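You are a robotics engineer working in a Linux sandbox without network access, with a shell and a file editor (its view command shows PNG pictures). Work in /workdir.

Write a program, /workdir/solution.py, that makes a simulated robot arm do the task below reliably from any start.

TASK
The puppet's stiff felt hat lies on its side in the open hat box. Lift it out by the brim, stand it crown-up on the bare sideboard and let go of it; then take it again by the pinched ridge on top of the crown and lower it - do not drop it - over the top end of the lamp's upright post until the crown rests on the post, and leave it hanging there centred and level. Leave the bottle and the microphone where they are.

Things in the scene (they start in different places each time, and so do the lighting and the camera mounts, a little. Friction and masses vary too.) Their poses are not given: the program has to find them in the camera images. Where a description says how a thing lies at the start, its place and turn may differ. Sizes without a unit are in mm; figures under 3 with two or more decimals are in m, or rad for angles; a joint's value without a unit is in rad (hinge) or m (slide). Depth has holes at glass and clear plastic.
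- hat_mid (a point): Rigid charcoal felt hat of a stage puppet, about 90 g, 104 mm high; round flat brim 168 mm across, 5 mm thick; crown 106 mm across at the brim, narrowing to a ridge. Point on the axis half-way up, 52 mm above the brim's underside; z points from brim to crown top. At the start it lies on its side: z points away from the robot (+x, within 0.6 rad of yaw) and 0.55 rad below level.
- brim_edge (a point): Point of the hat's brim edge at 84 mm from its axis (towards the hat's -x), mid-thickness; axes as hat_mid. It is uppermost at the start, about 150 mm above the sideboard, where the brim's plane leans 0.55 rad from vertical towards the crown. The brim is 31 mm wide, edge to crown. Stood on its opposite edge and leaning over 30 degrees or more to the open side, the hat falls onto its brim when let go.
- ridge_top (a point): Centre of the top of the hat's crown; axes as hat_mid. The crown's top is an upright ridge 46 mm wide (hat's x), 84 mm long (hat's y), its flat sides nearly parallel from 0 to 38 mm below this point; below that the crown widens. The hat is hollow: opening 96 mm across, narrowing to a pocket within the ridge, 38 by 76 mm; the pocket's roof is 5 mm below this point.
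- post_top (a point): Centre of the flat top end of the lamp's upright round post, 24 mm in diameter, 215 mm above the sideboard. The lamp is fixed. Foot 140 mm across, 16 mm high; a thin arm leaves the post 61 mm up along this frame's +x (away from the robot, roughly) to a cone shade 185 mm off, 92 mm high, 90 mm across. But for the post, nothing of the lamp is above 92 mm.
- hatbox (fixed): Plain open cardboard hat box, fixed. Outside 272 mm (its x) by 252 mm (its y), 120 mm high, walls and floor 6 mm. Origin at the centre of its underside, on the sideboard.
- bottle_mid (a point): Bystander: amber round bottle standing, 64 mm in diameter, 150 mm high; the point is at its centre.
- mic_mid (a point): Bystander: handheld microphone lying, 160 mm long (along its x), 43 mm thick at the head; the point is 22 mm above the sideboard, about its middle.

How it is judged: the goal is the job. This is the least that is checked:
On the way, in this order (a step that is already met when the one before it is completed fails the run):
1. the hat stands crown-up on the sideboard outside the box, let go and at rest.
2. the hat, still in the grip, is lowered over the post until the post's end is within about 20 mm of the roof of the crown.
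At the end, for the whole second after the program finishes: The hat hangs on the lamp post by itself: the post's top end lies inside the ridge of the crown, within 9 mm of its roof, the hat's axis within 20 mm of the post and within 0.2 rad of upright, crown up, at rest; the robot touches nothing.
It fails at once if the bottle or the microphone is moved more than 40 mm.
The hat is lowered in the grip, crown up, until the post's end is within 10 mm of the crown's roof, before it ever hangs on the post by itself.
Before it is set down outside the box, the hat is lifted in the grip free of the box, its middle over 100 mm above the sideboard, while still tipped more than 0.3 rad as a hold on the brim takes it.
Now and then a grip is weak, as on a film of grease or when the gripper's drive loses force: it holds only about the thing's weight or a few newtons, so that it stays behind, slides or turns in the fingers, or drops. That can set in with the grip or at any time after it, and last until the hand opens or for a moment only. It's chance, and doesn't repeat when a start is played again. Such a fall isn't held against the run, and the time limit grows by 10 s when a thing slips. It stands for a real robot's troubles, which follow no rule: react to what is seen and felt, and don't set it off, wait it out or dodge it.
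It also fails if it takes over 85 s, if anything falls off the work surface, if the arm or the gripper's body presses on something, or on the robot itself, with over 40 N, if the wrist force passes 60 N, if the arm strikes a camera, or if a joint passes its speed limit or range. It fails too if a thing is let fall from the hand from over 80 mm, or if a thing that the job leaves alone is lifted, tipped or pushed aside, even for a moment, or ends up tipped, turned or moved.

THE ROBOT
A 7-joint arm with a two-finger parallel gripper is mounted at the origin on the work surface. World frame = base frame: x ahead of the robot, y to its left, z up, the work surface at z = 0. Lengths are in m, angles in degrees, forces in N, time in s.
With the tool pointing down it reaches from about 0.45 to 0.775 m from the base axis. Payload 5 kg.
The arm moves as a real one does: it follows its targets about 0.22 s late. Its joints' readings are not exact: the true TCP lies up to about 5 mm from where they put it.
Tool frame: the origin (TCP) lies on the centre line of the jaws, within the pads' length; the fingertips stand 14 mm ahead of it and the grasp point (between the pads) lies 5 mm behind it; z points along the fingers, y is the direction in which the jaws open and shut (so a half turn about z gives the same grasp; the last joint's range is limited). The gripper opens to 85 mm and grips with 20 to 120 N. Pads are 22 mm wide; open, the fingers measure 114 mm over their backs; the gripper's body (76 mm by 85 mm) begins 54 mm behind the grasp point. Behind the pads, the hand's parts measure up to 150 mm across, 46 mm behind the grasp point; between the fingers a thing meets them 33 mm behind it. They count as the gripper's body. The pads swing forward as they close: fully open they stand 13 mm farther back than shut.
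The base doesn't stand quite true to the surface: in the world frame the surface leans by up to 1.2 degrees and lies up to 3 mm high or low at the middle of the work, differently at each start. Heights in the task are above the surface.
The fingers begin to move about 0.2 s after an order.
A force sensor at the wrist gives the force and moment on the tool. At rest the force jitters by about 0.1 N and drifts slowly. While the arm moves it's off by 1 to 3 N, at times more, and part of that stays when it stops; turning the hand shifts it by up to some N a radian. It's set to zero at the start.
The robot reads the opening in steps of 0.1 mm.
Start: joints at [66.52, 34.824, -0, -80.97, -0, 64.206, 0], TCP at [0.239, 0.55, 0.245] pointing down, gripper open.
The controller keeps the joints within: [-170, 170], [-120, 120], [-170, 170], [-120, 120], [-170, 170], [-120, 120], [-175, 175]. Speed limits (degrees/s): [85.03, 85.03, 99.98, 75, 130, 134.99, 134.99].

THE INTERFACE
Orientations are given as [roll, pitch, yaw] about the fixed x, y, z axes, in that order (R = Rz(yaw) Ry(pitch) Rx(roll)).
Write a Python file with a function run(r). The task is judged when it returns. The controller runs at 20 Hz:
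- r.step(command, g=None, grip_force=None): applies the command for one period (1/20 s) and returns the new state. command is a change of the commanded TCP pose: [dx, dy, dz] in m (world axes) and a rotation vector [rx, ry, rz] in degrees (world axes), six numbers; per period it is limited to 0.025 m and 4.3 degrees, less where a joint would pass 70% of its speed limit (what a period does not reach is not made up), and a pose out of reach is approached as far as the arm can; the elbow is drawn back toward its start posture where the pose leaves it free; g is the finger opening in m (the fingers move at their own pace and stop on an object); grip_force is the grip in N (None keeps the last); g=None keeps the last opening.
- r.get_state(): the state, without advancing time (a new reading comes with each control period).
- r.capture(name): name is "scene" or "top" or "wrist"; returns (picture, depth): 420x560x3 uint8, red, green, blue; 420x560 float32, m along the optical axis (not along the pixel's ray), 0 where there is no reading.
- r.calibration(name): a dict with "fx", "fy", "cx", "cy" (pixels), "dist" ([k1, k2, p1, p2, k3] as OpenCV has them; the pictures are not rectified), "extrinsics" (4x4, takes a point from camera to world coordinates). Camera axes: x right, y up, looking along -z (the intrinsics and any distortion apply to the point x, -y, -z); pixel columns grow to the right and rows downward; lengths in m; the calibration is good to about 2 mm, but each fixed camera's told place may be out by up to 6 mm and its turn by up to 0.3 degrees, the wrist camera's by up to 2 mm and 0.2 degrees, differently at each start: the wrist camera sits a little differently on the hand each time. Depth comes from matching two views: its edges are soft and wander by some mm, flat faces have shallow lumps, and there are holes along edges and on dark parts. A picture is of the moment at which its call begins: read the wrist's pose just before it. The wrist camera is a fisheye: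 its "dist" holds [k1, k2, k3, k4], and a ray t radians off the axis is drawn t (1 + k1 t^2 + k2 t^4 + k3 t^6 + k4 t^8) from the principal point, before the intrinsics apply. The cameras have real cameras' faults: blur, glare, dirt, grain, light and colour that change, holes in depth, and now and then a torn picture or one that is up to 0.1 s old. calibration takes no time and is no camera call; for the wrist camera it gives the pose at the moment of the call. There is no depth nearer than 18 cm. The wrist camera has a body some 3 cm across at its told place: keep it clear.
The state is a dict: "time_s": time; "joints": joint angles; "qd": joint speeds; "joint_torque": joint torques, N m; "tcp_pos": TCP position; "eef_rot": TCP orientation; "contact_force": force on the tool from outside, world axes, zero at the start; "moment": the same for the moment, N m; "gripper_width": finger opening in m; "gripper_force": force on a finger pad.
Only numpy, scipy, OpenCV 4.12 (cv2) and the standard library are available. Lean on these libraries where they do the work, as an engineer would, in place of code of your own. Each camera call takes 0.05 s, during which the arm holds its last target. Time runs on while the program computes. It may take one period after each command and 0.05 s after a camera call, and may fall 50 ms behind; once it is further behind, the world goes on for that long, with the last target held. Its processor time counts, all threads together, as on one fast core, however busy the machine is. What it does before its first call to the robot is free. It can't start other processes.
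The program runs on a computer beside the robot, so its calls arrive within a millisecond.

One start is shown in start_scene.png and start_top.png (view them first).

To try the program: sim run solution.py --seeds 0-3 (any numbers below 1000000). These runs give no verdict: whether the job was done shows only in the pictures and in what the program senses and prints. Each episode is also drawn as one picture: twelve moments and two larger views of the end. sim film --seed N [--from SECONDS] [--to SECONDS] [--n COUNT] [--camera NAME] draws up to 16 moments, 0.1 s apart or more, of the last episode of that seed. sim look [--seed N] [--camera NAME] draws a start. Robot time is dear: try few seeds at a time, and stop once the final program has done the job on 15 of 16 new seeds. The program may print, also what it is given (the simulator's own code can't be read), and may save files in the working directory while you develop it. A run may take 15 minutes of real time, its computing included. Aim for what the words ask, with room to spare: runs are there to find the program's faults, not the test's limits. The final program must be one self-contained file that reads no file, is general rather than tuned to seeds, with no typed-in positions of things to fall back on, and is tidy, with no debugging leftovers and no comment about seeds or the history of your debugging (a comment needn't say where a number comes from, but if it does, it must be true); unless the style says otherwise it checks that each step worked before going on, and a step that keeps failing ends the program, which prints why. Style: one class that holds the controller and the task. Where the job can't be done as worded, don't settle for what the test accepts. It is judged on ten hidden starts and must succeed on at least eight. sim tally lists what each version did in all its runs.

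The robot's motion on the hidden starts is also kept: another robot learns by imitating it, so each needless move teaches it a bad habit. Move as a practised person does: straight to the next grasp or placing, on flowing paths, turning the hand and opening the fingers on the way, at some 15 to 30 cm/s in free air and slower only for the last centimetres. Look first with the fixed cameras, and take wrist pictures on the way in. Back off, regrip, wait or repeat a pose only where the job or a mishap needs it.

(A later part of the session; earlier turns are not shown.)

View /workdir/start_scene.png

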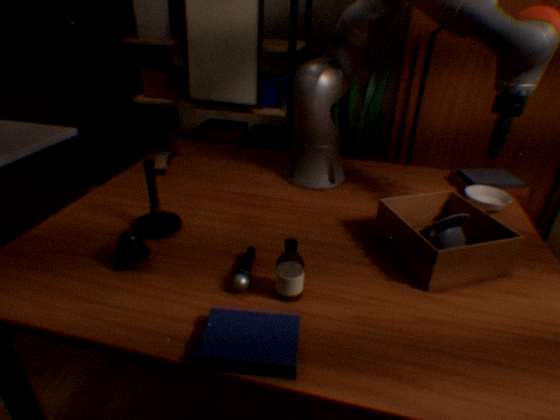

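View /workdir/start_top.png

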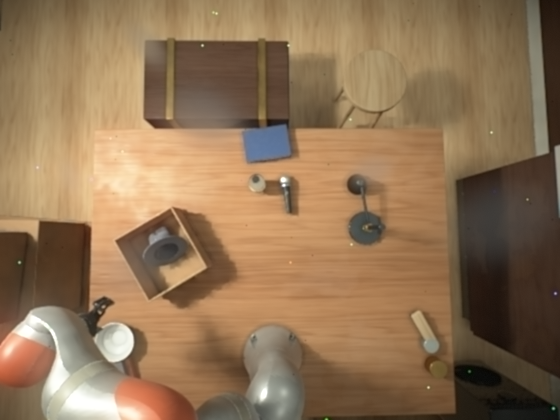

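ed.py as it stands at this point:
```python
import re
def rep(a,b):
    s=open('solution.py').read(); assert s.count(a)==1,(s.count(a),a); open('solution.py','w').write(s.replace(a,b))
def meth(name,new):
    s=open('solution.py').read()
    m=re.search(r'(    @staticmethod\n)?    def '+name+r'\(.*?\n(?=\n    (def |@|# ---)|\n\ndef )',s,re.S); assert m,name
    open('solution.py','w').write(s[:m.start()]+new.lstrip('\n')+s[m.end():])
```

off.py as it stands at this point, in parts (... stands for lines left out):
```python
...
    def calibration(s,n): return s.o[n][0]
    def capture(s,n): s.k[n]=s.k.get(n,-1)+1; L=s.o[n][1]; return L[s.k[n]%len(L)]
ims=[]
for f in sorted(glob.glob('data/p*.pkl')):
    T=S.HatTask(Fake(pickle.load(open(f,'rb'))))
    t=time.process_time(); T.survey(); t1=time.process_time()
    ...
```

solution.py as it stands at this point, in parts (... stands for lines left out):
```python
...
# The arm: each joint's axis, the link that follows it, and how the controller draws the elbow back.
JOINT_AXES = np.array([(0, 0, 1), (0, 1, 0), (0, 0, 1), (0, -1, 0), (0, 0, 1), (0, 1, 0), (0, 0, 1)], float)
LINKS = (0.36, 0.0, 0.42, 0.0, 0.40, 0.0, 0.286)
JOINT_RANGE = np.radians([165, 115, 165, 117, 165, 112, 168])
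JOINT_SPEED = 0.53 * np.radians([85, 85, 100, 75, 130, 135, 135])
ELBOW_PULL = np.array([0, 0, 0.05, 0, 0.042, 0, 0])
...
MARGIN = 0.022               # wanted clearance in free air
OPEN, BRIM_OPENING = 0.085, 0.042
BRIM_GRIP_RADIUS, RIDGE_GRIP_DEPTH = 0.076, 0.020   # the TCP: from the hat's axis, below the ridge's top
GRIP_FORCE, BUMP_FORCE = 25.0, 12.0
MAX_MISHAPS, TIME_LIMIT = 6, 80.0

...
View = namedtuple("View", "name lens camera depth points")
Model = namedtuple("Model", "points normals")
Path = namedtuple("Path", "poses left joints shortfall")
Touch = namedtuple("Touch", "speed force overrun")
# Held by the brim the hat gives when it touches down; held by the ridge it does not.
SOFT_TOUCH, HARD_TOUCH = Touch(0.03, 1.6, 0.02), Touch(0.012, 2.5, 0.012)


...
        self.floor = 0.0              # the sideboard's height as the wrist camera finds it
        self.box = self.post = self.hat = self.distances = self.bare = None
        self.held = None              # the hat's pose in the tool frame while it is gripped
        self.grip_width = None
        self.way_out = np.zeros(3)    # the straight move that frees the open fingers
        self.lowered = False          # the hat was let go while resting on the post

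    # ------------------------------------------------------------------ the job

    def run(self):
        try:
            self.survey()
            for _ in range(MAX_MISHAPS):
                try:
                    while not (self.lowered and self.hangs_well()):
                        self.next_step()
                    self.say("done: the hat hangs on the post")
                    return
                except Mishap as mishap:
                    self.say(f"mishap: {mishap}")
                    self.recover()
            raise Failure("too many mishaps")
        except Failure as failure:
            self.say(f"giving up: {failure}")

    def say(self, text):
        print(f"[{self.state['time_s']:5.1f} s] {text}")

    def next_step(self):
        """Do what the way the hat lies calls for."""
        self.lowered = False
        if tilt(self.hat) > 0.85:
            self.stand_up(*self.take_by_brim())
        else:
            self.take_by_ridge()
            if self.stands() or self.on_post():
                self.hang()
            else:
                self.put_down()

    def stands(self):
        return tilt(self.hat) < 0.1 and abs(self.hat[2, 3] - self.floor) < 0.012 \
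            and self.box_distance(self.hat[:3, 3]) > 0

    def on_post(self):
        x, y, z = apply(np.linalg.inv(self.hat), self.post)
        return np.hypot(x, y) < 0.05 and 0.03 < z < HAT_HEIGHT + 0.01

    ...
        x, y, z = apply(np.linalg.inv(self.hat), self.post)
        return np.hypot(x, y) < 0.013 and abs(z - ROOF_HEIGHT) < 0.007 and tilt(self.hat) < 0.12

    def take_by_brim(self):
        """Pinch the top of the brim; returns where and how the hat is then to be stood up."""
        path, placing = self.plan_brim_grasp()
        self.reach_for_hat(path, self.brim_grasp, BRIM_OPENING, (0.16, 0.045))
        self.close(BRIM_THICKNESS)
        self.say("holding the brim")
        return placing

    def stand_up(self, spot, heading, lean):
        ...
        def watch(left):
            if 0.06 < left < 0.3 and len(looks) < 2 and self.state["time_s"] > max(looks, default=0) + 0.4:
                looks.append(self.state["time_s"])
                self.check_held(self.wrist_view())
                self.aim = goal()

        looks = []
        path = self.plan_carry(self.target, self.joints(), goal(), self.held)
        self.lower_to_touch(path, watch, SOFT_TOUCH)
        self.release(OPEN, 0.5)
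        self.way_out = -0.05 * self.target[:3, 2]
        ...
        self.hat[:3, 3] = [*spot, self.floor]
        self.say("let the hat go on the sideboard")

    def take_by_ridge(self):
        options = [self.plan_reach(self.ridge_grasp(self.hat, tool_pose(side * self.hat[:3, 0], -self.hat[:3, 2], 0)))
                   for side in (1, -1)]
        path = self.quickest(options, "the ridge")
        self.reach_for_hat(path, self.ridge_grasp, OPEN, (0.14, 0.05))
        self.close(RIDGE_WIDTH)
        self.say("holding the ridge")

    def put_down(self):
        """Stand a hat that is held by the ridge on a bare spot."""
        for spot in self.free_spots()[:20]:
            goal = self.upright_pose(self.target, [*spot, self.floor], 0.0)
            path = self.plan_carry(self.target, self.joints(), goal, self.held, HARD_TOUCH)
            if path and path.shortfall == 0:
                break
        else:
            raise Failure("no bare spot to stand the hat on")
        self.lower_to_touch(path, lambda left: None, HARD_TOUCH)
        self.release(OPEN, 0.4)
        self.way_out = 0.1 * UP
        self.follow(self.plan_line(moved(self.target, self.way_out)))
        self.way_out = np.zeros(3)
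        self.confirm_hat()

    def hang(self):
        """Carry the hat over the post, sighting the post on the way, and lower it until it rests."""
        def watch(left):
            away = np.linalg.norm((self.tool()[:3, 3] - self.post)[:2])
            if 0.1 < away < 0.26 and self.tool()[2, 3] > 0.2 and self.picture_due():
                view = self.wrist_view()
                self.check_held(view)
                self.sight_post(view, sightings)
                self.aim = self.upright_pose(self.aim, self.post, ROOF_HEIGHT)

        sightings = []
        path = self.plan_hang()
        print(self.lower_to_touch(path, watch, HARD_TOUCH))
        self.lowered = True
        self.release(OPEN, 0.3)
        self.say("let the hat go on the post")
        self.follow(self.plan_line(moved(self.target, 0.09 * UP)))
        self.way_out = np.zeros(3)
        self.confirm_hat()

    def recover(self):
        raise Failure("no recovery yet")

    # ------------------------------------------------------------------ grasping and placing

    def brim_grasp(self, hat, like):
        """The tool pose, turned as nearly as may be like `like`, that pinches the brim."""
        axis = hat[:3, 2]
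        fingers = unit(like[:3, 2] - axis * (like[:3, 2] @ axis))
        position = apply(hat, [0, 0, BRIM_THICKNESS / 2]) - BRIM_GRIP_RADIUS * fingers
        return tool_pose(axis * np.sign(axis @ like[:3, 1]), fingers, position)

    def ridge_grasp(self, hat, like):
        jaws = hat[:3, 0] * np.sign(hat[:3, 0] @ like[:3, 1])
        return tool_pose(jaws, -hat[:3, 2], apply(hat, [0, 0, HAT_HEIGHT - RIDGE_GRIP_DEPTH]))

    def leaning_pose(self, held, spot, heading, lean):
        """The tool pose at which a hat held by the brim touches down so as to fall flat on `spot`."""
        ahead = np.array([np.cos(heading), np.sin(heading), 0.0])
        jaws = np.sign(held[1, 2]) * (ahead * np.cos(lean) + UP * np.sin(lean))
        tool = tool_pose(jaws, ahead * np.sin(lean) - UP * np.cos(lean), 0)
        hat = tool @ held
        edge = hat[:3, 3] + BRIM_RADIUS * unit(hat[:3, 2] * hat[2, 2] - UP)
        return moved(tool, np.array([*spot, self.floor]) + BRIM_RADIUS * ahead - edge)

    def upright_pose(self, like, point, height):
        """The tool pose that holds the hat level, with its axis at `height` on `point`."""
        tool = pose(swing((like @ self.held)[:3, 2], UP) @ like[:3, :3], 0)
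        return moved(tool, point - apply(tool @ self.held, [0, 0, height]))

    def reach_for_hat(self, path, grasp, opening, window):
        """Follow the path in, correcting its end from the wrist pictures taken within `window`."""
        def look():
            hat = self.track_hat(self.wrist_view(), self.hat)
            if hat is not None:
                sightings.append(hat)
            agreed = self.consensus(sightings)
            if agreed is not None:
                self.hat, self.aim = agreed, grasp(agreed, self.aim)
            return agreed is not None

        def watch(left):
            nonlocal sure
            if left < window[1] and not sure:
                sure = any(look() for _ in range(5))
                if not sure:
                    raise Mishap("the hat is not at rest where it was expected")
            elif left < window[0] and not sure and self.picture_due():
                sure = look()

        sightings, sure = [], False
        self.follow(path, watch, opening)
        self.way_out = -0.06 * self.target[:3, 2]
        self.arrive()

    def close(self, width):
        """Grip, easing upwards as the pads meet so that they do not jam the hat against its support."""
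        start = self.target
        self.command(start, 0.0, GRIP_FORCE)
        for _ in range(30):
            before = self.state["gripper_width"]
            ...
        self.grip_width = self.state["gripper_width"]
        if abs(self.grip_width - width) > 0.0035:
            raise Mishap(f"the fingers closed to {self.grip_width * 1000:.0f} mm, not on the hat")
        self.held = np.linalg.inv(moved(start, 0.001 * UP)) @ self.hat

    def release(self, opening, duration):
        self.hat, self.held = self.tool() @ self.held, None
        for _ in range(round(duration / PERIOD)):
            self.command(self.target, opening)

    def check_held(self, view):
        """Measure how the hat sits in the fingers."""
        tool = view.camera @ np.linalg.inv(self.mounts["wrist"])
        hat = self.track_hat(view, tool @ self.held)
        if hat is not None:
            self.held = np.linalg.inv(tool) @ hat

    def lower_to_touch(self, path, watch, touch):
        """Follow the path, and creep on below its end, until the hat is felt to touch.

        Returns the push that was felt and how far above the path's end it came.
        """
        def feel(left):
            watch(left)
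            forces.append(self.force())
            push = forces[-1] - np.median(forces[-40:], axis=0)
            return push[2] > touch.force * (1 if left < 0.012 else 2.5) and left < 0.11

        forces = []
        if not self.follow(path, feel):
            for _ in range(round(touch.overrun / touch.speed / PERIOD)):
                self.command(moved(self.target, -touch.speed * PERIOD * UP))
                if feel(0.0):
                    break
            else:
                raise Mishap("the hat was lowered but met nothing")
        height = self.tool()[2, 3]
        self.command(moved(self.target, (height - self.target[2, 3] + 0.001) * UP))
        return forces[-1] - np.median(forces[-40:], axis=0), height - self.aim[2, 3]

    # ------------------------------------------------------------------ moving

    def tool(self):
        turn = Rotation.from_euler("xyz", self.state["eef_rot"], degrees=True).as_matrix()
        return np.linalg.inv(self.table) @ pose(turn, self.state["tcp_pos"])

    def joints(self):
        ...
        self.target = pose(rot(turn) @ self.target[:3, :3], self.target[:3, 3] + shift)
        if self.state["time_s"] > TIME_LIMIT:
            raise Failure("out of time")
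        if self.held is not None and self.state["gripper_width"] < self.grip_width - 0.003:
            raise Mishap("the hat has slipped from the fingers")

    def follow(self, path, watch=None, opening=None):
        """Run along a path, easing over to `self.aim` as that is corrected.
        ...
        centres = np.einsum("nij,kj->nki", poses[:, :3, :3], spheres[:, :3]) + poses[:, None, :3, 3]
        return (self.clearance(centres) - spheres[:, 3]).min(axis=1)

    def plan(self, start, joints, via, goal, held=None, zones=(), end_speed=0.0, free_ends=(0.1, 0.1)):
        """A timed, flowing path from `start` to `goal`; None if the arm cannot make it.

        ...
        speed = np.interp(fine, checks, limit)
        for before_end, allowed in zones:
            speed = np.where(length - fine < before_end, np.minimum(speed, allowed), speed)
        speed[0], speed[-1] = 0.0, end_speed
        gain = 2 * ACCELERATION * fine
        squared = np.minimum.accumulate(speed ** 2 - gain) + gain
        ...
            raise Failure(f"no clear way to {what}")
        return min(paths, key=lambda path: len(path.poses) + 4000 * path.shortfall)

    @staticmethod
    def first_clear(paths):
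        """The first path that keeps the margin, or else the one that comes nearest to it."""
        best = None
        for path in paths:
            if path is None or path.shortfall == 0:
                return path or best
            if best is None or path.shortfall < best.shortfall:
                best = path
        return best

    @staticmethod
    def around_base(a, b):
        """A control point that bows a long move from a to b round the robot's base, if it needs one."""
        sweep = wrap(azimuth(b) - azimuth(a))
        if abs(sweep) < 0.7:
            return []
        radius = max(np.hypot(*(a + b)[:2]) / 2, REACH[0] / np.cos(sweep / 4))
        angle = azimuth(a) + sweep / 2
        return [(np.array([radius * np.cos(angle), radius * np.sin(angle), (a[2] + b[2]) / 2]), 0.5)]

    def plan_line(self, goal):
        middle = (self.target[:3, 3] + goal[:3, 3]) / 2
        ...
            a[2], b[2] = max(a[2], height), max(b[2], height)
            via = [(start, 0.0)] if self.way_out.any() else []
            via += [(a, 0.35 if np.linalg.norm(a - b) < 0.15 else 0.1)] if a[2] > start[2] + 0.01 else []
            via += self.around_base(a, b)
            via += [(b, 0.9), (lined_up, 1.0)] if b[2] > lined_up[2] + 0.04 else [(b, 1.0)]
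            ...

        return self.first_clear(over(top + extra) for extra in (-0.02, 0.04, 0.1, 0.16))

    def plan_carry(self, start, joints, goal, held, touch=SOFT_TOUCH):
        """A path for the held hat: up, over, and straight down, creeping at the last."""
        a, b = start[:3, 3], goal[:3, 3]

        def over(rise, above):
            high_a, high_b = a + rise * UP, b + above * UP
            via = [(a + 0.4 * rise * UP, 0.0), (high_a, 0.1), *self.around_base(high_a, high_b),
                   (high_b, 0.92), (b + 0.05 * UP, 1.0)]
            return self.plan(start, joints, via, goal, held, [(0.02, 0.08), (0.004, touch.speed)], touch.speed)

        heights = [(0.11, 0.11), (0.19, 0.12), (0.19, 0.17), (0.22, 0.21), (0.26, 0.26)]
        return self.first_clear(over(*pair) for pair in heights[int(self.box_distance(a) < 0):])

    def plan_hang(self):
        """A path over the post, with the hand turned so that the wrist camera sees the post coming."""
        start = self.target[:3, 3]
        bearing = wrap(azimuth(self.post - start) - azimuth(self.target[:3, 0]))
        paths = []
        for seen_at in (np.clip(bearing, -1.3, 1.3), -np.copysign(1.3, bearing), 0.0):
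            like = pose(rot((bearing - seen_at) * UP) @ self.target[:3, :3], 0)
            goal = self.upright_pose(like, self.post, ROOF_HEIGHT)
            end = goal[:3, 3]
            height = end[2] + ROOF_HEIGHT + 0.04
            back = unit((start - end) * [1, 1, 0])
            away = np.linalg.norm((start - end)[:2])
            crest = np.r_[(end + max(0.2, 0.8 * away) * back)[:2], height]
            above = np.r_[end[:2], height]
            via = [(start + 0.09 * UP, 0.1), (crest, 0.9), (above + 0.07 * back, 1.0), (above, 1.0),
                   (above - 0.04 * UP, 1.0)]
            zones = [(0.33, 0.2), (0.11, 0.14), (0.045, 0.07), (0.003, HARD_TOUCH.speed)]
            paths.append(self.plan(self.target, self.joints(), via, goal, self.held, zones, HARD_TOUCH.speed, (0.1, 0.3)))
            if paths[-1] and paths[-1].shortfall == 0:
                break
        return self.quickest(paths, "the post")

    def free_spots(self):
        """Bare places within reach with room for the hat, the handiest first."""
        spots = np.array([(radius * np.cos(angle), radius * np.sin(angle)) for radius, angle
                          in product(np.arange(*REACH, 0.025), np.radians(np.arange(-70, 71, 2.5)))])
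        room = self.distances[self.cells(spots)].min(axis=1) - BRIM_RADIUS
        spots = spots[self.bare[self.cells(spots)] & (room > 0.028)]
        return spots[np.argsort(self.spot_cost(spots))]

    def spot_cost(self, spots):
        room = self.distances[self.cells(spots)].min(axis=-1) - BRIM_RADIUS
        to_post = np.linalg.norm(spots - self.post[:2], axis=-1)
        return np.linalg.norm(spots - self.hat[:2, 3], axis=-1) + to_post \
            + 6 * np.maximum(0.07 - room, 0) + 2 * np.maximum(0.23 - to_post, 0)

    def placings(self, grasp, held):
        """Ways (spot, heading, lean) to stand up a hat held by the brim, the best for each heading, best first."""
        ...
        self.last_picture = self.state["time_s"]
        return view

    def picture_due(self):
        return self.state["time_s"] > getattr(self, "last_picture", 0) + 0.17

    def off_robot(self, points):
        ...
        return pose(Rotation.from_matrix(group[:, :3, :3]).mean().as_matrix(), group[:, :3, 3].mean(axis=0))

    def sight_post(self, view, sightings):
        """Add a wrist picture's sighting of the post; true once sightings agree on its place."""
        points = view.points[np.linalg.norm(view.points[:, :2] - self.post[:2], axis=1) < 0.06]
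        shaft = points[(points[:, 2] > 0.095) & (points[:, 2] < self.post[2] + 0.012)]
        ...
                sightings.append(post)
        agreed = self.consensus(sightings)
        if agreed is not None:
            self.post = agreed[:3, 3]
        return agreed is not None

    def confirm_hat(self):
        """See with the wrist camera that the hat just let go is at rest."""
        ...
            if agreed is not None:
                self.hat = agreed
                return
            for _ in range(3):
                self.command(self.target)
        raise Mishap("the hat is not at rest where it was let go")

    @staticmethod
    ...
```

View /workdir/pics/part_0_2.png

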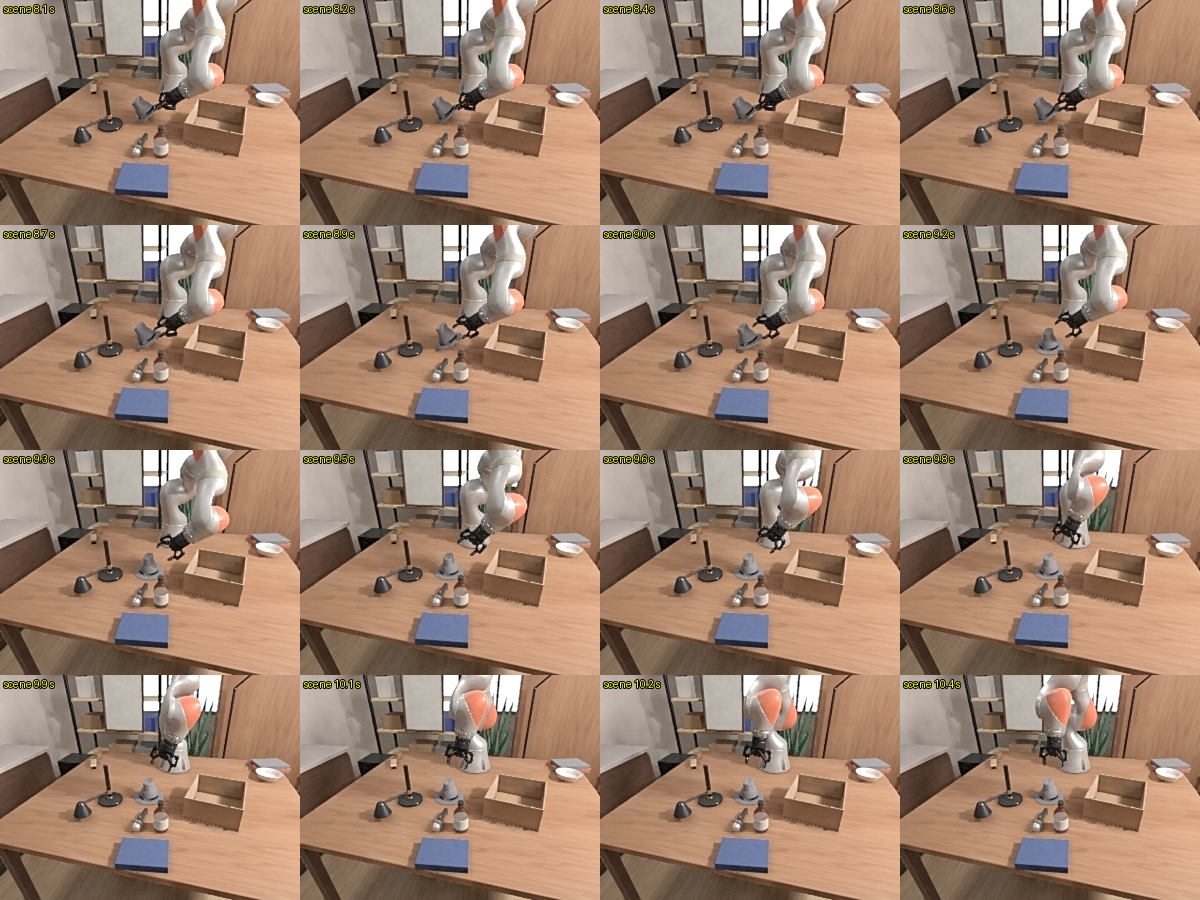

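```bash
cd /workdir; cat > e4.py <<'E'
from ed import *
rep("[165, 115, 165, 117, 165, 112, 168]","[165, 115, 165, 118.5, 165, 112, 170]")
rep("GRIP_FORCE, BUMP_FORCE = 25.0, 12.0","GRIP_FORCE, BUMP_FORCE = 22.0, 12.0\nSKID = 0.012                 # how far the hat slides ahead as it is eased down flat")
rep("+ BRIM_RADIUS * ahead - edge","+ (BRIM_RADIUS - SKID) * ahead - edge")
rep('''Touch = namedtuple("Touch", "speed force overrun")''','''Touch = namedtuple("Touch", "zones force overrun")''')
rep("SOFT_TOUCH, HARD_TOUCH = Touch(0.03, 1.6, 0.02), Touch(0.012, 2.5, 0.012)",
"""SOFT_TOUCH = Touch([(0.02, 0.08), (0.004, 0.03)], 1.6, 0.02)
HARD_TOUCH = Touch([(0.045, 0.08), (0.012, 0.03), (0.004, 0.008)], 2.0, 0.008)""")
rep("""        self.lowered = False          # the hat was let go while resting on the post
""","""        self.placing = None           # where and how the hat is to be stood up
        self.post_sighted = False     # the wrist camera has measured the post
        self.lowered = False          # the hat was let go while resting on the post
        self.last_picture = 0.0
""")
rep("""        self.grip_width = None
""","""        self.taken = None             # the same, as it was when the fingers closed
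        self.grip_width = None
""")
rep("""getattr(self, "last_picture", 0) + 0.17""","self.last_picture + interval")
rep("def picture_due(self):","def picture_due(self, interval=0.17):")
meth('run','''
    def run(self):
        try:
            self.survey()
            for mishaps in range(MAX_MISHAPS + 1):
                try:
                    if mishaps:
                        self.recover()
                    while not (self.lowered and self.hangs_well()):
                        self.next_step()
                    self.say("done: the hat hangs on the post")
                    return
                except Mishap as mishap:
                    self.say(f"mishap: {mishap}")
            raise Failure("too many mishaps")
        except Failure as failure:
            self.say(f"giving up: {failure}")
''')
meth('next_step','''
    def next_step(self):
        """Do what the way the hat lies, or sits in the hand, calls for."""
        self.lowered = False
        if self.held is None:
            if tilt(self.hat) > 2.75:
                self.tip_over()
            elif tilt(self.hat) > 0.85:
                self.take_by_brim()
            else:
                self.take_by_ridge()
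        elif self.grip_width < RIDGE_WIDTH / 2:
            self.stand_up()
        elif self.on_post() or (self.stood and self.held[2, 2] < -0.98 and not self.slipped()):
            self.hang()
        else:
            self.put_down()
''')
rep("""        self.post_sighted = False ""","""        self.stood = False            # the hat was standing on the sideboard when it was last taken
        self.post_sighted = False """)
rep("""    def on_post(self):""",'''    def slipped(self):
        """Whether the hat has been seen to slide or turn in the fingers."""
        marks = [[0, 0, 0], [0, 0, HAT_HEIGHT]]
        return np.linalg.norm(apply(self.held, marks) - apply(self.taken, marks), axis=1).max() > 0.01

    def on_post(self):''')
meth('take_by_brim','''
    def take_by_brim(self):
        path, self.placing = self.plan_brim_grasp()
        self.reach_for_hat(path, self.brim_grasp, BRIM_OPENING, (0.15, 0.045))
        self.close(BRIM_THICKNESS)
        self.say("holding the brim")
''')
meth('stand_up','''
    def stand_up(self):
        """Set the hat on the far edge of its brim, leaning well over, and ease it down flat."""
        def watch(left):
            if 0.04 < left < 0.2 and self.picture_due(0.5):
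                self.check_held(self.wrist_view())
                self.aim = self.leaning_pose(self.held, *self.placing)

        path, self.placing = self.plan_stand_up()
        self.lower_to_touch(path, watch, SOFT_TOUCH)
        if apply(self.hat, HAT_SPHERES[:, :3])[:, 2].min() > self.floor + 0.025:
            raise Mishap("the hat met something above the sideboard")
        self.release(0.5, -0.05 * self.target[:3, 2])
        self.hat = pose(swing(self.hat[:3, 2], UP) @ self.hat[:3, :3], [*self.placing[0], self.floor])
        self.say("let the hat go on the sideboard")
''')
meth('take_by_ridge','''
    def take_by_ridge(self):
        self.reach_for_hat(self.plan_ridge_grasp(), self.ridge_grasp, OPEN, (0.14, 0.05))
        self.stood = self.stands()
        self.close(RIDGE_WIDTH)
        self.say("holding the ridge")
''')
meth('put_down','''
    def put_down(self):
        """Stand a hat that is held by the ridge on a bare spot, to take it afresh."""
        def watch(left):
            if 0.01 < left < 0.15 and self.picture_due(0.3):
                self.check_held(self.wrist_view())
                self.aim = self.upright_pose(self.aim, [*spot, self.floor], 0.0)

        path, spot = self.plan_put_down()
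        self.lower_to_touch(path, watch, HARD_TOUCH)
        if self.hat[2, 3] > self.floor + 0.025:
            raise Mishap("the hat met something above the sideboard")
        self.release(0.3, -0.07 * self.target[:3, 2])
        self.say("put the hat down")
        self.back_off()
        self.confirm_hat()
''')
meth('hang','''
    def hang(self):
        """Carry the hat over the post, sighting the post on the way, and lower it until it rests."""
        def watch(left):
            nonlocal over_post
            away = np.linalg.norm((self.target[:3, 3] - self.post)[:2])
            in_sight = 0.05 < away < 0.2 and self.tool()[2, 3] > 0.26 and not self.post_sighted
            if left > 0.012 and self.picture_due(0.17 if in_sight else 0.65):
                view = self.wrist_view()
                self.check_held(view)
                if in_sight:
                    self.sight_post(view, sightings)
                if self.slipped() and away > 0.1 and not self.on_post():
                    raise Mishap("the hat is sliding in the fingers")
                self.aim = self.upright_pose(self.aim, self.post, ROOF_HEIGHT)
            if away < 0.05 and not self.post_sighted and not over_post:
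                over_post = True
                return True

        sightings, over_post = [], self.on_post()
        self.last_picture = self.state["time_s"]
        if over_post and not self.post_sighted:
            self.look_at_post()
        self.lower_to_touch(self.plan_hang(), watch, HARD_TOUCH)
        if not self.post_sighted:
            self.look_at_post()
        elif self.hangs_well():
            self.release(0.3, 0.08 * UP)
            self.lowered = True
            self.say("let the hat go on the post")
            self.back_off()
            self.confirm_hat()
        else:
            self.post_sighted = False
            raise Mishap("the hat did not come to rest on the post's top")

    def look_at_post(self):
        """Hold the hat up beside the post until the wrist camera has measured the post."""
        for bearing in (0.8, -0.8):
            level = self.upright_pose(self.target, self.post, -0.045)
            aside = moved(level, -0.15 * rot(bearing * UP) @ level[:3, 0])
            rise = np.r_[self.target[:2, 3], aside[2, 3]]
            path = self.plan(self.target, self.joints(), [(rise, 0.0), (rise, 0.3)], aside, self.held)
            if path is None:
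                continue
            self.follow(path)
            sightings = []
            for _ in range(5):
                self.wait(0.1)
                view = self.wrist_view()
                self.check_held(view)
                self.sight_post(view, sightings)
                if self.post_sighted:
                    return
        raise Mishap("the wrist camera does not find the post")

    def tip_over(self):
        """Topple a hat that stands on its ridge onto its side, with shut fingers hooked in its opening."""
        def pull_room(way):
            return self.clearance(self.hat[:3, 3] + 0.12 * way - 0.03 * UP)

        for way in sorted([side * unit(self.hat[:3, 0] * [1, 1, 0]) for side in (1, -1)], key=pull_room, reverse=True):
            hooks = [tool_pose(side * np.cross(way, UP), -UP, self.hat[:3, 3] - 0.011 * UP) for side in (1, -1)]
            path = self.quickest([self.plan_reach(hook) for hook in hooks])
            if path is None:
                continue
            end = path.poses[-1]
            via = [(end[:3, 3] + reach * way, 0.5) for reach in (0.06, 0.11)]
            pull = self.plan(end, path.joints, via, moved(end, 0.12 * way + 0.1 * UP), zones=[(1.0, 0.1)])
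            if pull is not None:
                break
        else:
            raise Failure("the hat stands on its ridge and cannot be toppled")
        self.reach_for_hat(path, lambda hat, like: pose(like[:3, :3], hat[:3, 3] - 0.011 * UP), 0.0, (0.14, 0.05))
        self.follow(pull._replace(poses=[moved(step, self.target[:3, 3] - end[:3, 3]) for step in pull.poses]))
        self.way_out = np.zeros(3)
        self.say("toppled the hat onto its side")
        self.search()
''')
meth('recover','''
    def recover(self):
        """After a mishap: ease off any contact, and find out where the hat is."""
        self.lowered = False
        if np.linalg.norm(self.force()) > 5:
            relief = moved(self.tool(), 0.004 * unit(self.force()))
            for _ in range(3):
                self.command(relief)
        if self.held is not None:
            self.wait(0.1)
            if any(self.check_held(self.wrist_view()) for _ in range(3)):
                return
            self.held = None if self.search(held=True) else self.held
        if self.held is None:
            self.search()

    def search(self, held=False):
        """Find the hat with all cameras, wherever it lies; move the hand for a better view if need be."""
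        raise NotImplementedError
''')
meth('search','''
    def search(self):
        """Find the hat with all cameras, however it lies, moving the hand for a better view if need be."""
        last_seen = self.hat[:3, 3]
        self.release(0.3, self.way_out)
        self.back_off()
        self.wait(0.3)
        for sidestep in (None, 0.0, 0.6, -0.6):
            if sidestep is not None:
                angle = azimuth(last_seen) + sidestep
                outward = np.array([np.cos(angle), np.sin(angle), 0.0])
                jaws = unit(self.target[:3, 1] * [1, 1, 0])
                lookout = tool_pose(jaws, -UP, np.clip(np.hypot(*last_seen[:2]), 0.5, 0.68) * outward + 0.38 * UP)
                via = [(np.r_[self.target[:2, 3], 0.38], 0.2)]
                path = self.plan(self.target, self.joints(), via + self.around_base(via[0][0], lookout[:3, 3]), lookout)
                if path is None:
                    continue
                self.follow(path)
                self.wait(0.2)
            hat = self.find_hat([self.view("top", 2), self.view("scene"), self.wrist_view()], self.resting_turns())
            if hat is not None:
                self.hat = hat
                self.say(f"found the hat, tipped {np.degrees(tilt(hat)):.0f} degrees")
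                return
        raise Failure("the hat is not to be seen")
''')
meth('recover','''
    def recover(self):
        """After a mishap: ease off any contact, and find out where the hat is."""
        self.lowered = False
        if np.linalg.norm(self.force()) > 5:
            relief = moved(self.tool(), 0.003 * unit(self.force()))
            for _ in range(3):
                self.command(relief)
        if self.held is None:
            self.search()
        elif not any(self.check_held(self.wrist_view()) for _ in range(3)):
            hat = self.find_hat([self.view("top", 2), self.view("scene"), self.wrist_view()], self.resting_turns())
            if hat is not None:
                self.hat, self.held = hat, np.linalg.inv(self.tool()) @ hat
''')
meth('ridge_grasp','''
    def ridge_grasp(self, hat, like):
        """The tool pose that grips the ridge's flat sides: straight on, unless `like` is well aslant."""
        jaws = hat[:3, 0] * np.sign(hat[:3, 0] @ like[:3, 1])
        slant = np.arctan2(np.cross(-hat[:3, 2], like[:3, 2]) @ jaws, -hat[:3, 2] @ like[:3, 2])
        slant *= abs(slant) > 0.2
        fingers = rot(slant * jaws) @ -hat[:3, 2]
        depth = RIDGE_GRIP_DEPTH - 0.012 * abs(slant)
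        return tool_pose(jaws, fingers, apply(hat, [0, 0, HAT_HEIGHT]) + depth * fingers)
''')
rep("self.way_out = -0.06 * self.target[:3, 2]\n        self.arrive()","self.arrive()")
rep("""            nonlocal sure
""","""            nonlocal sure
            if left < 0.12:
                self.way_out = -max(0.08 - left, 0.0) * self.target[:3, 2]
""")
rep("""        self.held = np.linalg.inv(moved(start, 0.001 * UP)) @ self.hat
""","""        self.held = self.taken = np.linalg.inv(moved(start, 0.001 * UP)) @ self.hat
""")
meth('release','''
    def release(self, duration, way_out):
        self.held, self.way_out = None, way_out
        self.wait(duration, OPEN)

    def back_off(self):
        """Draw the open fingers clear of the hat."""
        if np.linalg.norm(self.way_out) > 0.005:
            middle = self.target[:3, 3] + self.way_out / 2
            path = self.plan(self.target, self.joints(), [(middle, 0.5)], moved(self.target, self.way_out))
            if path is not None:
                self.follow(path)
        self.way_out = np.zeros(3)
''')
meth('check_held','''
    def check_held(self, view):
        """Measure how the hat sits in the fingers; false if the picture does not show it there."""
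        tool = view.camera @ np.linalg.inv(self.mounts["wrist"])
        hat = self.track_hat(view, tool @ self.held)
        if hat is not None:
            self.hat, self.held = hat, np.linalg.inv(tool) @ hat
        return hat is not None
''')
meth('lower_to_touch','''
    def lower_to_touch(self, path, watch, touch):
        """Follow the path, and creep on below its end, until the hat is felt to touch.

        If the touch comes early or not at all, the wrist camera says where the hat has got to.
        """
        def gap():
            return self.tool()[2, 3] - self.aim[2, 3]

        def feel(left):
            forces.append(self.force()[2])
            needed = touch.force if gap() < 0.007 else BUMP_FORCE / 2
            return (left < 0.11 and forces[-1] - np.median(forces[-40:]) > needed) or watch(left)

        forces = []
        touched = self.follow(path, feel)
        creep = touch.zones[-1][1] * PERIOD
        while not touched and gap() > -touch.overrun:
            self.command(moved(self.target, -creep * UP))
            touched = feel(0.0)
        if gap() < 0.11:
            # The arm is still on its way down: a brief counter-order stops it soonest.
            stop = moved(self.target, (self.tool()[2, 3] - self.target[2, 3] + 0.0005) * UP)
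            self.command(moved(stop, 0.001 * UP))
            self.command(stop)
            if not touched or abs(gap()) > 0.005:
                self.check_held(self.wrist_view())
''')
rep("""        if self.held is not None and self.state["gripper_width"] < self.grip_width - 0.003:
            raise Mishap("the hat has slipped from the fingers")
""","""        if self.held is not None:
            self.hat = self.tool() @ self.held
            if self.state["gripper_width"] < max(self.grip_width - 0.008, 0.0015):
                self.held, self.way_out = None, max(0.22 - self.target[2, 3], 0.0) * UP
                raise Mishap("the hat has slipped from the fingers")

    def wait(self, duration, opening=None):
        for _ in range(round(duration / PERIOD)):
            self.command(self.target, opening)
""")
rep("""            for _ in range(3):
                self.command(self.target)
        raise Mishap("the hat is not at rest where it was let go")""","""            self.wait(0.15)
        raise Mishap("the hat is not at rest where it was let go")""")
rep("held=None, zones=(), end_speed=0.0, free_ends","held=None, zones=(), creep=False, free_ends")
rep("speed[0], speed[-1] = 0.0, end_speed","speed[0], speed[-1] = 0.0, speed[-1] * creep")
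meth('quickest','''
    @staticmethod
    def quickest(paths):
        paths = [path for path in paths if path and path.shortfall < 0.8 * MARGIN]
        return min(paths, key=lambda path: len(path.poses) + 4000 * path.shortfall, default=None)
''')
meth('around_base','''
    @staticmethod
    def around_base(a, b, bow=0.0):
        """A control point that bends a move from a to b round the robot's base, if it needs one."""
        sweep = wrap(azimuth(b) - azimuth(a))
        if abs(sweep) < 0.7 and not bow:
            return []
        radius = max(np.hypot(*(a + b)[:2]) / 2, REACH[0] / np.cos(sweep / 4)) + bow
        angle = azimuth(a) + sweep / 2
        return [(np.array([radius * np.cos(angle), radius * np.sin(angle), (a[2] + b[2]) / 2]), 0.5)]
''')
s=open('solution.py').read()
import re
s=re.sub(r'    def plan_line\(.*?\n\n','',s,flags=re.S,count=1); open('solution.py','w').write(s)
meth('plan_carry','''
    def plan_carry(self, start, joints, goal, held, touch=SOFT_TOUCH):
        """A path for the held hat: up, over, and straight down, creeping at the last."""
        a, b = start[:3, 3], goal[:3, 3]
        lowest = apply(start @ held, HAT_SPHERES[:, :3])[:, 2].min()

        def over(clear, above, bow):
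            rise = max(clear - lowest, 0.0)
            high_a, high_b = a + rise * UP, b + above * UP
            via = [(a + 0.4 * rise * UP, 0.0), (high_a, 0.1)] if rise > 0.01 else []
            via += [*self.around_base(high_a, high_b, bow), (high_b, 0.92), (b + 0.04 * UP, 1.0)]
            return self.plan(start, joints, via, goal, held, touch.zones, creep=True)

        heights = [(0.1, 0.1), (0.195, 0.12), (0.195, 0.17), (0.225, 0.21), (0.28, 0.27)]
        heights = heights[int(self.box_distance(a) < 0):]
        for bow in (0.0, 0.05, 0.11):
            path = self.first_clear(over(clear, above, bow) for clear, above in heights)
            if path is not None:
                return path
        return None

    def plan_stand_up(self):
        def choices():
            yield self.placing
            yield from (placing for _, placing in self.placings(self.target, self.held))

        for placing in choices():
            path = self.plan_carry(self.target, self.joints(), self.leaning_pose(self.held, *placing), self.held)
            if path and path.shortfall < 0.6 * MARGIN:
                return path, placing
        raise Failure("no clear way to stand the hat up")

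    def plan_put_down(self):
        for spot, yaw in product(self.free_spots()[:40:4], (0.0, 1.0, -1.0)):
            goal = self.upright_pose(pose(rot(yaw * UP), 0) @ self.target, [*spot, self.floor], 0.0)
            path = self.plan_carry(self.target, self.joints(), goal, self.held, HARD_TOUCH)
            if path and path.shortfall < 0.6 * MARGIN:
                return path, spot
        raise Failure("no clear way to put the hat down")

    def plan_ridge_grasp(self):
        across, axis = self.hat[:3, 0], self.hat[:3, 2]
        for slants in ([0.0], [0.3, -0.3], [0.5, -0.5]):
            likes = [tool_pose(side * across, rot(slant * across) @ -axis, 0) for slant in slants for side in (1, -1)]
            path = self.quickest([self.plan_reach(self.ridge_grasp(self.hat, like)) for like in likes])
            if path is not None:
                return path
        raise Failure("no clear way to the ridge")
''')
meth('plan_hang','''
    def plan_hang(self):
        """A path over the post, with the hand turned so that the wrist camera sees the post coming."""
        def over(yaw, lift):
            goal = self.upright_pose(pose(rot(yaw * UP), 0) @ self.target, self.post, ROOF_HEIGHT)
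            above = goal[:3, 3] + (ROOF_HEIGHT + 0.04) * UP
            away = np.linalg.norm((start - above)[:2])
            back = (start - above) * [1, 1, 0] / max(away, 1e-6)
            if self.on_post():
                via = [(goal[:3, 3] + 0.025 * UP, 1.0)]
            else:
                crest = above + min(max(0.2, lift * away), away) * back
                climb = max(above[2] - start[2], 0.0)
                via = [(start + 0.4 * lift * climb * UP, 0.1), (crest, 0.8)] if climb > 0.02 else []
                via += self.around_base(crest, above)[:1] if away > 0.4 else []
                via = [(point, min(0.9, share + 0.4 * (i > 1))) for i, (point, share) in enumerate(via)]
                via += [(above + min(0.07, away / 2) * back, 1.0), (above, 1.0), (above - 0.04 * UP, 1.0)]
            zones = [(0.33, 0.22), (0.11, 0.15), *HARD_TOUCH.zones]
            return self.plan(self.target, self.joints(), via, goal, self.held, zones, True, (0.1, 0.3))

        start = self.target[:3, 3]
        bearing = wrap(azimuth(self.post - start) - azimuth(self.target[:3, 0]))
        yaws = [bearing - np.clip(bearing, -1.3, 1.3), wrap(bearing + np.copysign(1.3, bearing)), 0.0, 1.0, -1.0]
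        for yaw in yaws[2 * self.post_sighted:]:
            path = self.first_clear(over(yaw, lift) for lift in (0.7, 1.0, 2.0))
            if path and path.shortfall < 0.6 * MARGIN:
                return path
        raise Failure("no clear way to the post")
''')
rep('''        """Add a wrist picture's sighting of the post; true once sightings agree on its place."""''','''        """Add a wrist picture's sighting of the post, and take its place from sightings that agree."""''')
rep("""            self.post = agreed[:3, 3]
        return agreed is not None
""","""            self.post, self.post_sighted = agreed[:3, 3], True
""")
rep("""                via += self.around_base(crest, above)[:1] if away > 0.4 else []
                via = [(point, min(0.9, share + 0.4 * (i > 1))) for i, (point, share) in enumerate(via)]
""","""                via += [(point, 0.95) for point, _ in self.around_base(crest, above)]
""")
E
python3 e4.py; export OMP_NUM_THREADS=1 OPENBLAS_NUM_THREADS=1; python3 off.py
cat > syn.py <<'E'
# planner-only test on synthetic layouts (no robot time)
import pickle,glob,time,sys,numpy as np
import solution as S
from solution import *
np.set_printoptions(precision=3,suppress=True,linewidth=200)
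o=pickle.load(open(sorted(glob.glob('data/p*.pkl'))[0],'rb'))
class F:
    def get_state(s): return dict(o['state'])
def layout(seed):
    g=np.random.default_rng(seed); T=HatTask(F()); T.target=T.tool()
    while True:
        sd=g.choice([-1,1]); r,a=g.uniform(.45,.68),sd*g.uniform(.3,.75); yaw=g.uniform(-.5,.5); T.box=np.array([r*np.cos(a),r*np.sin(a),yaw])
        r,a=g.uniform(.52,.70),-sd*g.uniform(.3,.66); T.post=np.array([r*np.cos(a),r*np.sin(a),.215])
        b=np.array([g.uniform(.64,.73),g.uniform(-.05,.12)]); m=np.array([g.uniform(.6,.7),g.uniform(-.1,.1)])
        if min(T.box_distance(b)-.05,T.box_distance(m+[[.08,0],[-.08,0]]).min()-.035,abs(b[1]-m[1])-.075,np.linalg.norm(b-T.post[:2])-.15,np.linalg.norm(m-T.post[:2])-.14,T.box_distance(T.post)-.28)>0: break
    def blob(c,hx,hy,h): 
        x,y=np.mgrid[-hx:hx:.003,-hy:hy:.003].reshape(2,-1); return np.c_[x+c[0],y+c[1],x*0+h]
    pts=np.vstack([blob(b,.014,.014,.15),blob(m,.08,.018,.04),blob(T.post[:2]+[.185,0],.04,.04,.09),blob(T.post[:2]+[.1,0],.08,.005,.08),blob([.9,0],.07,.1,.03)])
    T.build_map(pts,blob([.35,0],.6,.75,0))
    y=np.clip(yaw+g.uniform(-.25,.25),-.6,.6); R=rot(y*UP)@rot([0,np.pi/2+.55,0])
    T.hat=pose(R,np.r_[T.box[:2]+rot(yaw*UP)[:2,:2]@[g.uniform(-.06,-.015),g.uniform(-.02,.02)],.078])
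    return T,g
def at(T,p): T.target=p.poses[-1]; T.state['joints']=np.degrees(p.joints); T.state['tcp_pos']=T.target[:3,3]; T.state['eef_rot']=Rotation.from_matrix(T.target[:3,:3]).as_euler('xyz',degrees=True)
def job(T,out):
    def rec(n,p): out.append((n,len(p.poses),round(p.shortfall*1e3))); at(T,p)
    for _ in range(3):
        if tilt(T.hat)>.85:
            p,T.placing=T.plan_brim_grasp(); rec('brim',p); T.held=np.linalg.inv(T.target)@T.hat
            p,pl=T.plan_stand_up(); rec('stand %d %d'%tuple(np.degrees(pl[1:]).round()),p); H=T.target@T.held; T.held=None
            T.hat=pose(swing(H[:3,2],UP)@H[:3,:3],[*pl[0],0]); T.way_out=-.05*T.target[:3,2]
        p=T.plan_ridge_grasp(); rec('ridge',p); T.held=np.linalg.inv(T.target)@T.hat
        if T.stands() and T.held[2,2]<-.98: rec('hang',T.plan_hang()); return
        p,sp=T.plan_put_down(); rec('put',p); T.hat=T.target@T.held; T.held=None; T.way_out=-.07*T.target[:3,2]
    raise Failure('loop')
if __name__=='__main__':
  mode=sys.argv[1]; bad=0
  for seed in range(int(sys.argv[2]),int(sys.argv[3])):
    T,g=layout(seed); out=[]; t=time.process_time()
    try:
        if mode=='drop':
            p,T.placing=T.plan_brim_grasp(); at(T,p); held=np.linalg.inv(T.target)@T.hat; T.held=held; p,_=T.plan_stand_up(); T.held=None
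            k=g.integers(15,len(p.poses)-15); tr=T.rehearse(p.poses[:k],T.joints())[0]; at(T,p._replace(poses=p.poses[:k],joints=tr[-1]))
            for _ in range(999):
                up=g.random()<.4; R=rot(g.uniform(-3.14,3.14)*UP)@rot([0,0 if up else np.pi/2+.55,0]); c=np.r_[T.target[:2,3]+g.normal(0,.06,2),0 if up else .072]
                c[2]+=.006*(T.box_distance(c)<0); T.hat=pose(R,c); P=apply(T.hat,T.hat_model.points[::9]); P=P[P[:,2]>.012]
                if T.clearance(P).min()>.002 and (not up or T.distances[T.cells(c)][1:].min()>.08): break
            t=time.process_time(); out.append(('up' if up else 'side','box' if T.box_distance(c)<0 else 'tab',round(np.hypot(*c[:2]),2),round(np.degrees(wrap(azimuth(R[:,2])-azimuth(c))))))
        job(T,out); res='ok'
    except Failure as e: res='FAIL '+str(e); bad+=1
    print(seed,res,'%.2fs'%(time.process_time()-t),*out)
  print('bad',bad)
E
for k in 0 1 2 3; do python3 syn.py n $((k*25)) $((k*25+25)) > s$k.txt & done; wait; cat s0.txt; grep -h -E "FAIL|bad" s?.txt
```

```text
0.34 0.41 box [0.519 0.4   0.352] post [ 0.611 -0.239  0.215] hat [0.466 0.374 0.077] [ 0.803  0.305 -0.511] 
    [0.448 0.079] [-60.  52.] 62 80 0.0 [ 17.  65.  13. -52.  17.  91. -82.] [  59.   46.  -16. -114.  -51.   51.   59.] 0.344
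0.25 0.31 box [ 0.493  0.287 -0.177] post [ 0.534 -0.274  0.215] hat [0.459 0.296 0.078] [ 0.857 -0.202 -0.473] 
    [ 0.451 -0.059] [-90.  52.] 58 72 0.0 [ 19.  53.   5. -69.  13.  81. -59.] [  40.   51.  -19. -104.  -37.   58.   54.] 0.313
0.25 0.52 box [ 0.615 -0.244  0.387] post [0.48  0.236 0.215] hat [ 0.6   -0.259  0.08 ] [ 0.721  0.46  -0.518] 
    [0.455 0.02 ] [105.  46.] 99 67 0.0 [ 10.  58. -24. -72. -21.  63.  57.] [-32.  51.  13. -92.  27.  70. -52.] 0.308
0.34 0.42 box [ 0.509 -0.262  0.013] post [0.506 0.286 0.215] hat [ 0.458 -0.256  0.08 ] [ 0.848  0.077 -0.524] 
    [0.455 0.02 ] [-75.  58.] 90 91 0.0 [ -17.   56.   -6.  -67.   -8.   85. -114.] [  50.   55.  -12. -105.  -48.   62.   65.] 0.346
0.25 0.38 box [0.581 0.301 0.186] post [ 0.501 -0.368  0.215] hat [0.533 0.281 0.08 ] [ 0.843 -0.12  -0.524] 
    [ 0.434 -0.137] [-90.  58.] 66 81 0.0 [  3.  59.  11. -64.  25.  80. -73.] [  34.   53.  -15. -108.  -49.   59.   62.] 0.332
0.35 0.43 box [ 0.356 -0.296 -0.216] post [0.587 0.379 0.215] hat [ 0.339 -0.293  0.081] [ 0.762 -0.367 -0.534] 
    [0.517 0.115] [-45.  58.] 94 88 0.0 [ -33.   51.   -6.  -77.   -1.   85. -102.] [  60.   52.  -15. -112.  -69.   50.   67.] 0.314
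0 ok 0.52s ('brim', 82, 0) ('stand -60 58', 92, 0) ('ridge', 53, 0) ('hang', 77, 0)
1 ok 0.35s ('brim', 73, 0) ('stand 75 58', 125, 0) ('ridge', 77, 0) ('hang', 79, 0)
2 ok 0.48s ('brim', 91, 0) ('stand -60 58', 84, 0) ('ridge', 55, 0) ('hang', 78, 0)
3 ok 0.40s ('brim', 50, 0) ('stand -120 58', 82, 0) ('ridge', 53, 0) ('hang', 82, 0)
4 ok 0.52s ('brim', 66, 0) ('stand -75 52', 81, 0) ('ridge', 50, 0) ('hang', 85, 0)
5 ok 0.25s ('brim', 63, 0) ('stand -75 52', 78, 0) ('ridge', 52, 0) ('hang', 78, 0)
6 ok 0.47s ('brim', 92, 0) ('stand -45 58', 87, 0) ('ridge', 57, 0) ('hang', 79, 0)
7 ok 0.30s ('brim', 55, 0) ('stand -90 52', 72, 0) ('ridge', 49, 0) ('hang', 85, 0)
8 ok 0.41s ('brim', 55, 0) ('stand -150 46', 80, 0) ('ridge', 53, 0) ('hang', 82, 0)
9 ok 0.54s ('brim', 103, 0) ('stand 90 52', 76, 0) ('ridge', 52, 0) ('hang', 78, 0)
10 ok 0.69s ('brim', 85, 0) ('stand -45 58', 86, 0) ('ridge', 62, 0) ('hang', 78, 0)
11 ok 0.61s ('brim', 73, 0) ('stand -75 52', 82, 0) ('ridge', 50, 0) ('hang', 78, 0)
12 ok 0.49s ('brim', 71, 0) ('stand -75 46', 72, 0) ('ridge', 49, 0) ('hang', 78, 0)
13 ok 0.41s ('brim', 57, 0) ('stand -90 52', 73, 0) ('ridge', 49, 0) ('hang', 84, 0)
14 ok 0.90s ('brim', 101, 0) ('stand 120 58', 79, 0) ('ridge', 53, 0) ('hang', 85, 0)
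15 ok 0.65s ('brim', 66, 0) ('stand -90 52', 74, 0) ('ridge', 49, 0) ('hang', 77, 0)
16 ok 0.42s ('brim', 56, 0) ('stand -105 58', 76, 0) ('ridge', 53, 0) ('hang', 78, 0)
17 ok 0.43s ('brim', 58, 0) ('stand -90 40', 67, 0) ('ridge', 45, 0) ('hang', 77, 0)
18 ok 0.52s ('brim', 65, 0) ('stand -90 58', 82, 0) ('ridge', 55, 0) ('hang', 80, 0)
19 ok 0.66s ('brim', 51, 0) ('stand -75 58', 75, 0) ('ridge', 50, 0) ('hang', 100, 0)
20 ok 0.47s ('brim', 89, 0) ('stand -75 58', 87, 0) ('ridge', 52, 0) ('hang', 78, 0)
21 ok 0.54s ('brim', 55, 0) ('stand -90 52', 79, 0) ('ridge', 51, 0) ('hang', 78, 0)
22 ok 0.59s ('brim', 63, 0) ('stand -135 52', 83, 0) ('ridge', 49, 0) ('hang', 77, 0)
23 ok 0.41s ('brim', 55, 0) ('stand -90 52', 71, 0) ('ridge', 51, 0) ('hang', 80, 0)
24 ok 0.64s ('brim', 103, 0) ('stand 90 52', 73, 0) ('ridge', 51, 0) ('hang', 77, 0)
bad 0
bad 0
35 FAIL no hold on the brim from which the hat can be stood up 0.14s
39 FAIL no hold on the brim from which the hat can be stood up 0.13s
49 FAIL no hold on the brim from which the hat can be stood up 0.14s
bad 3
50 FAIL no hold on the brim from which the hat can be stood up 0.07s
63 FAIL no hold on the brim from which the hat can be stood up 0.21s
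bad 2
95 FAIL no hold on the brim from which the hat can be stood up 0.12s
bad 1
```

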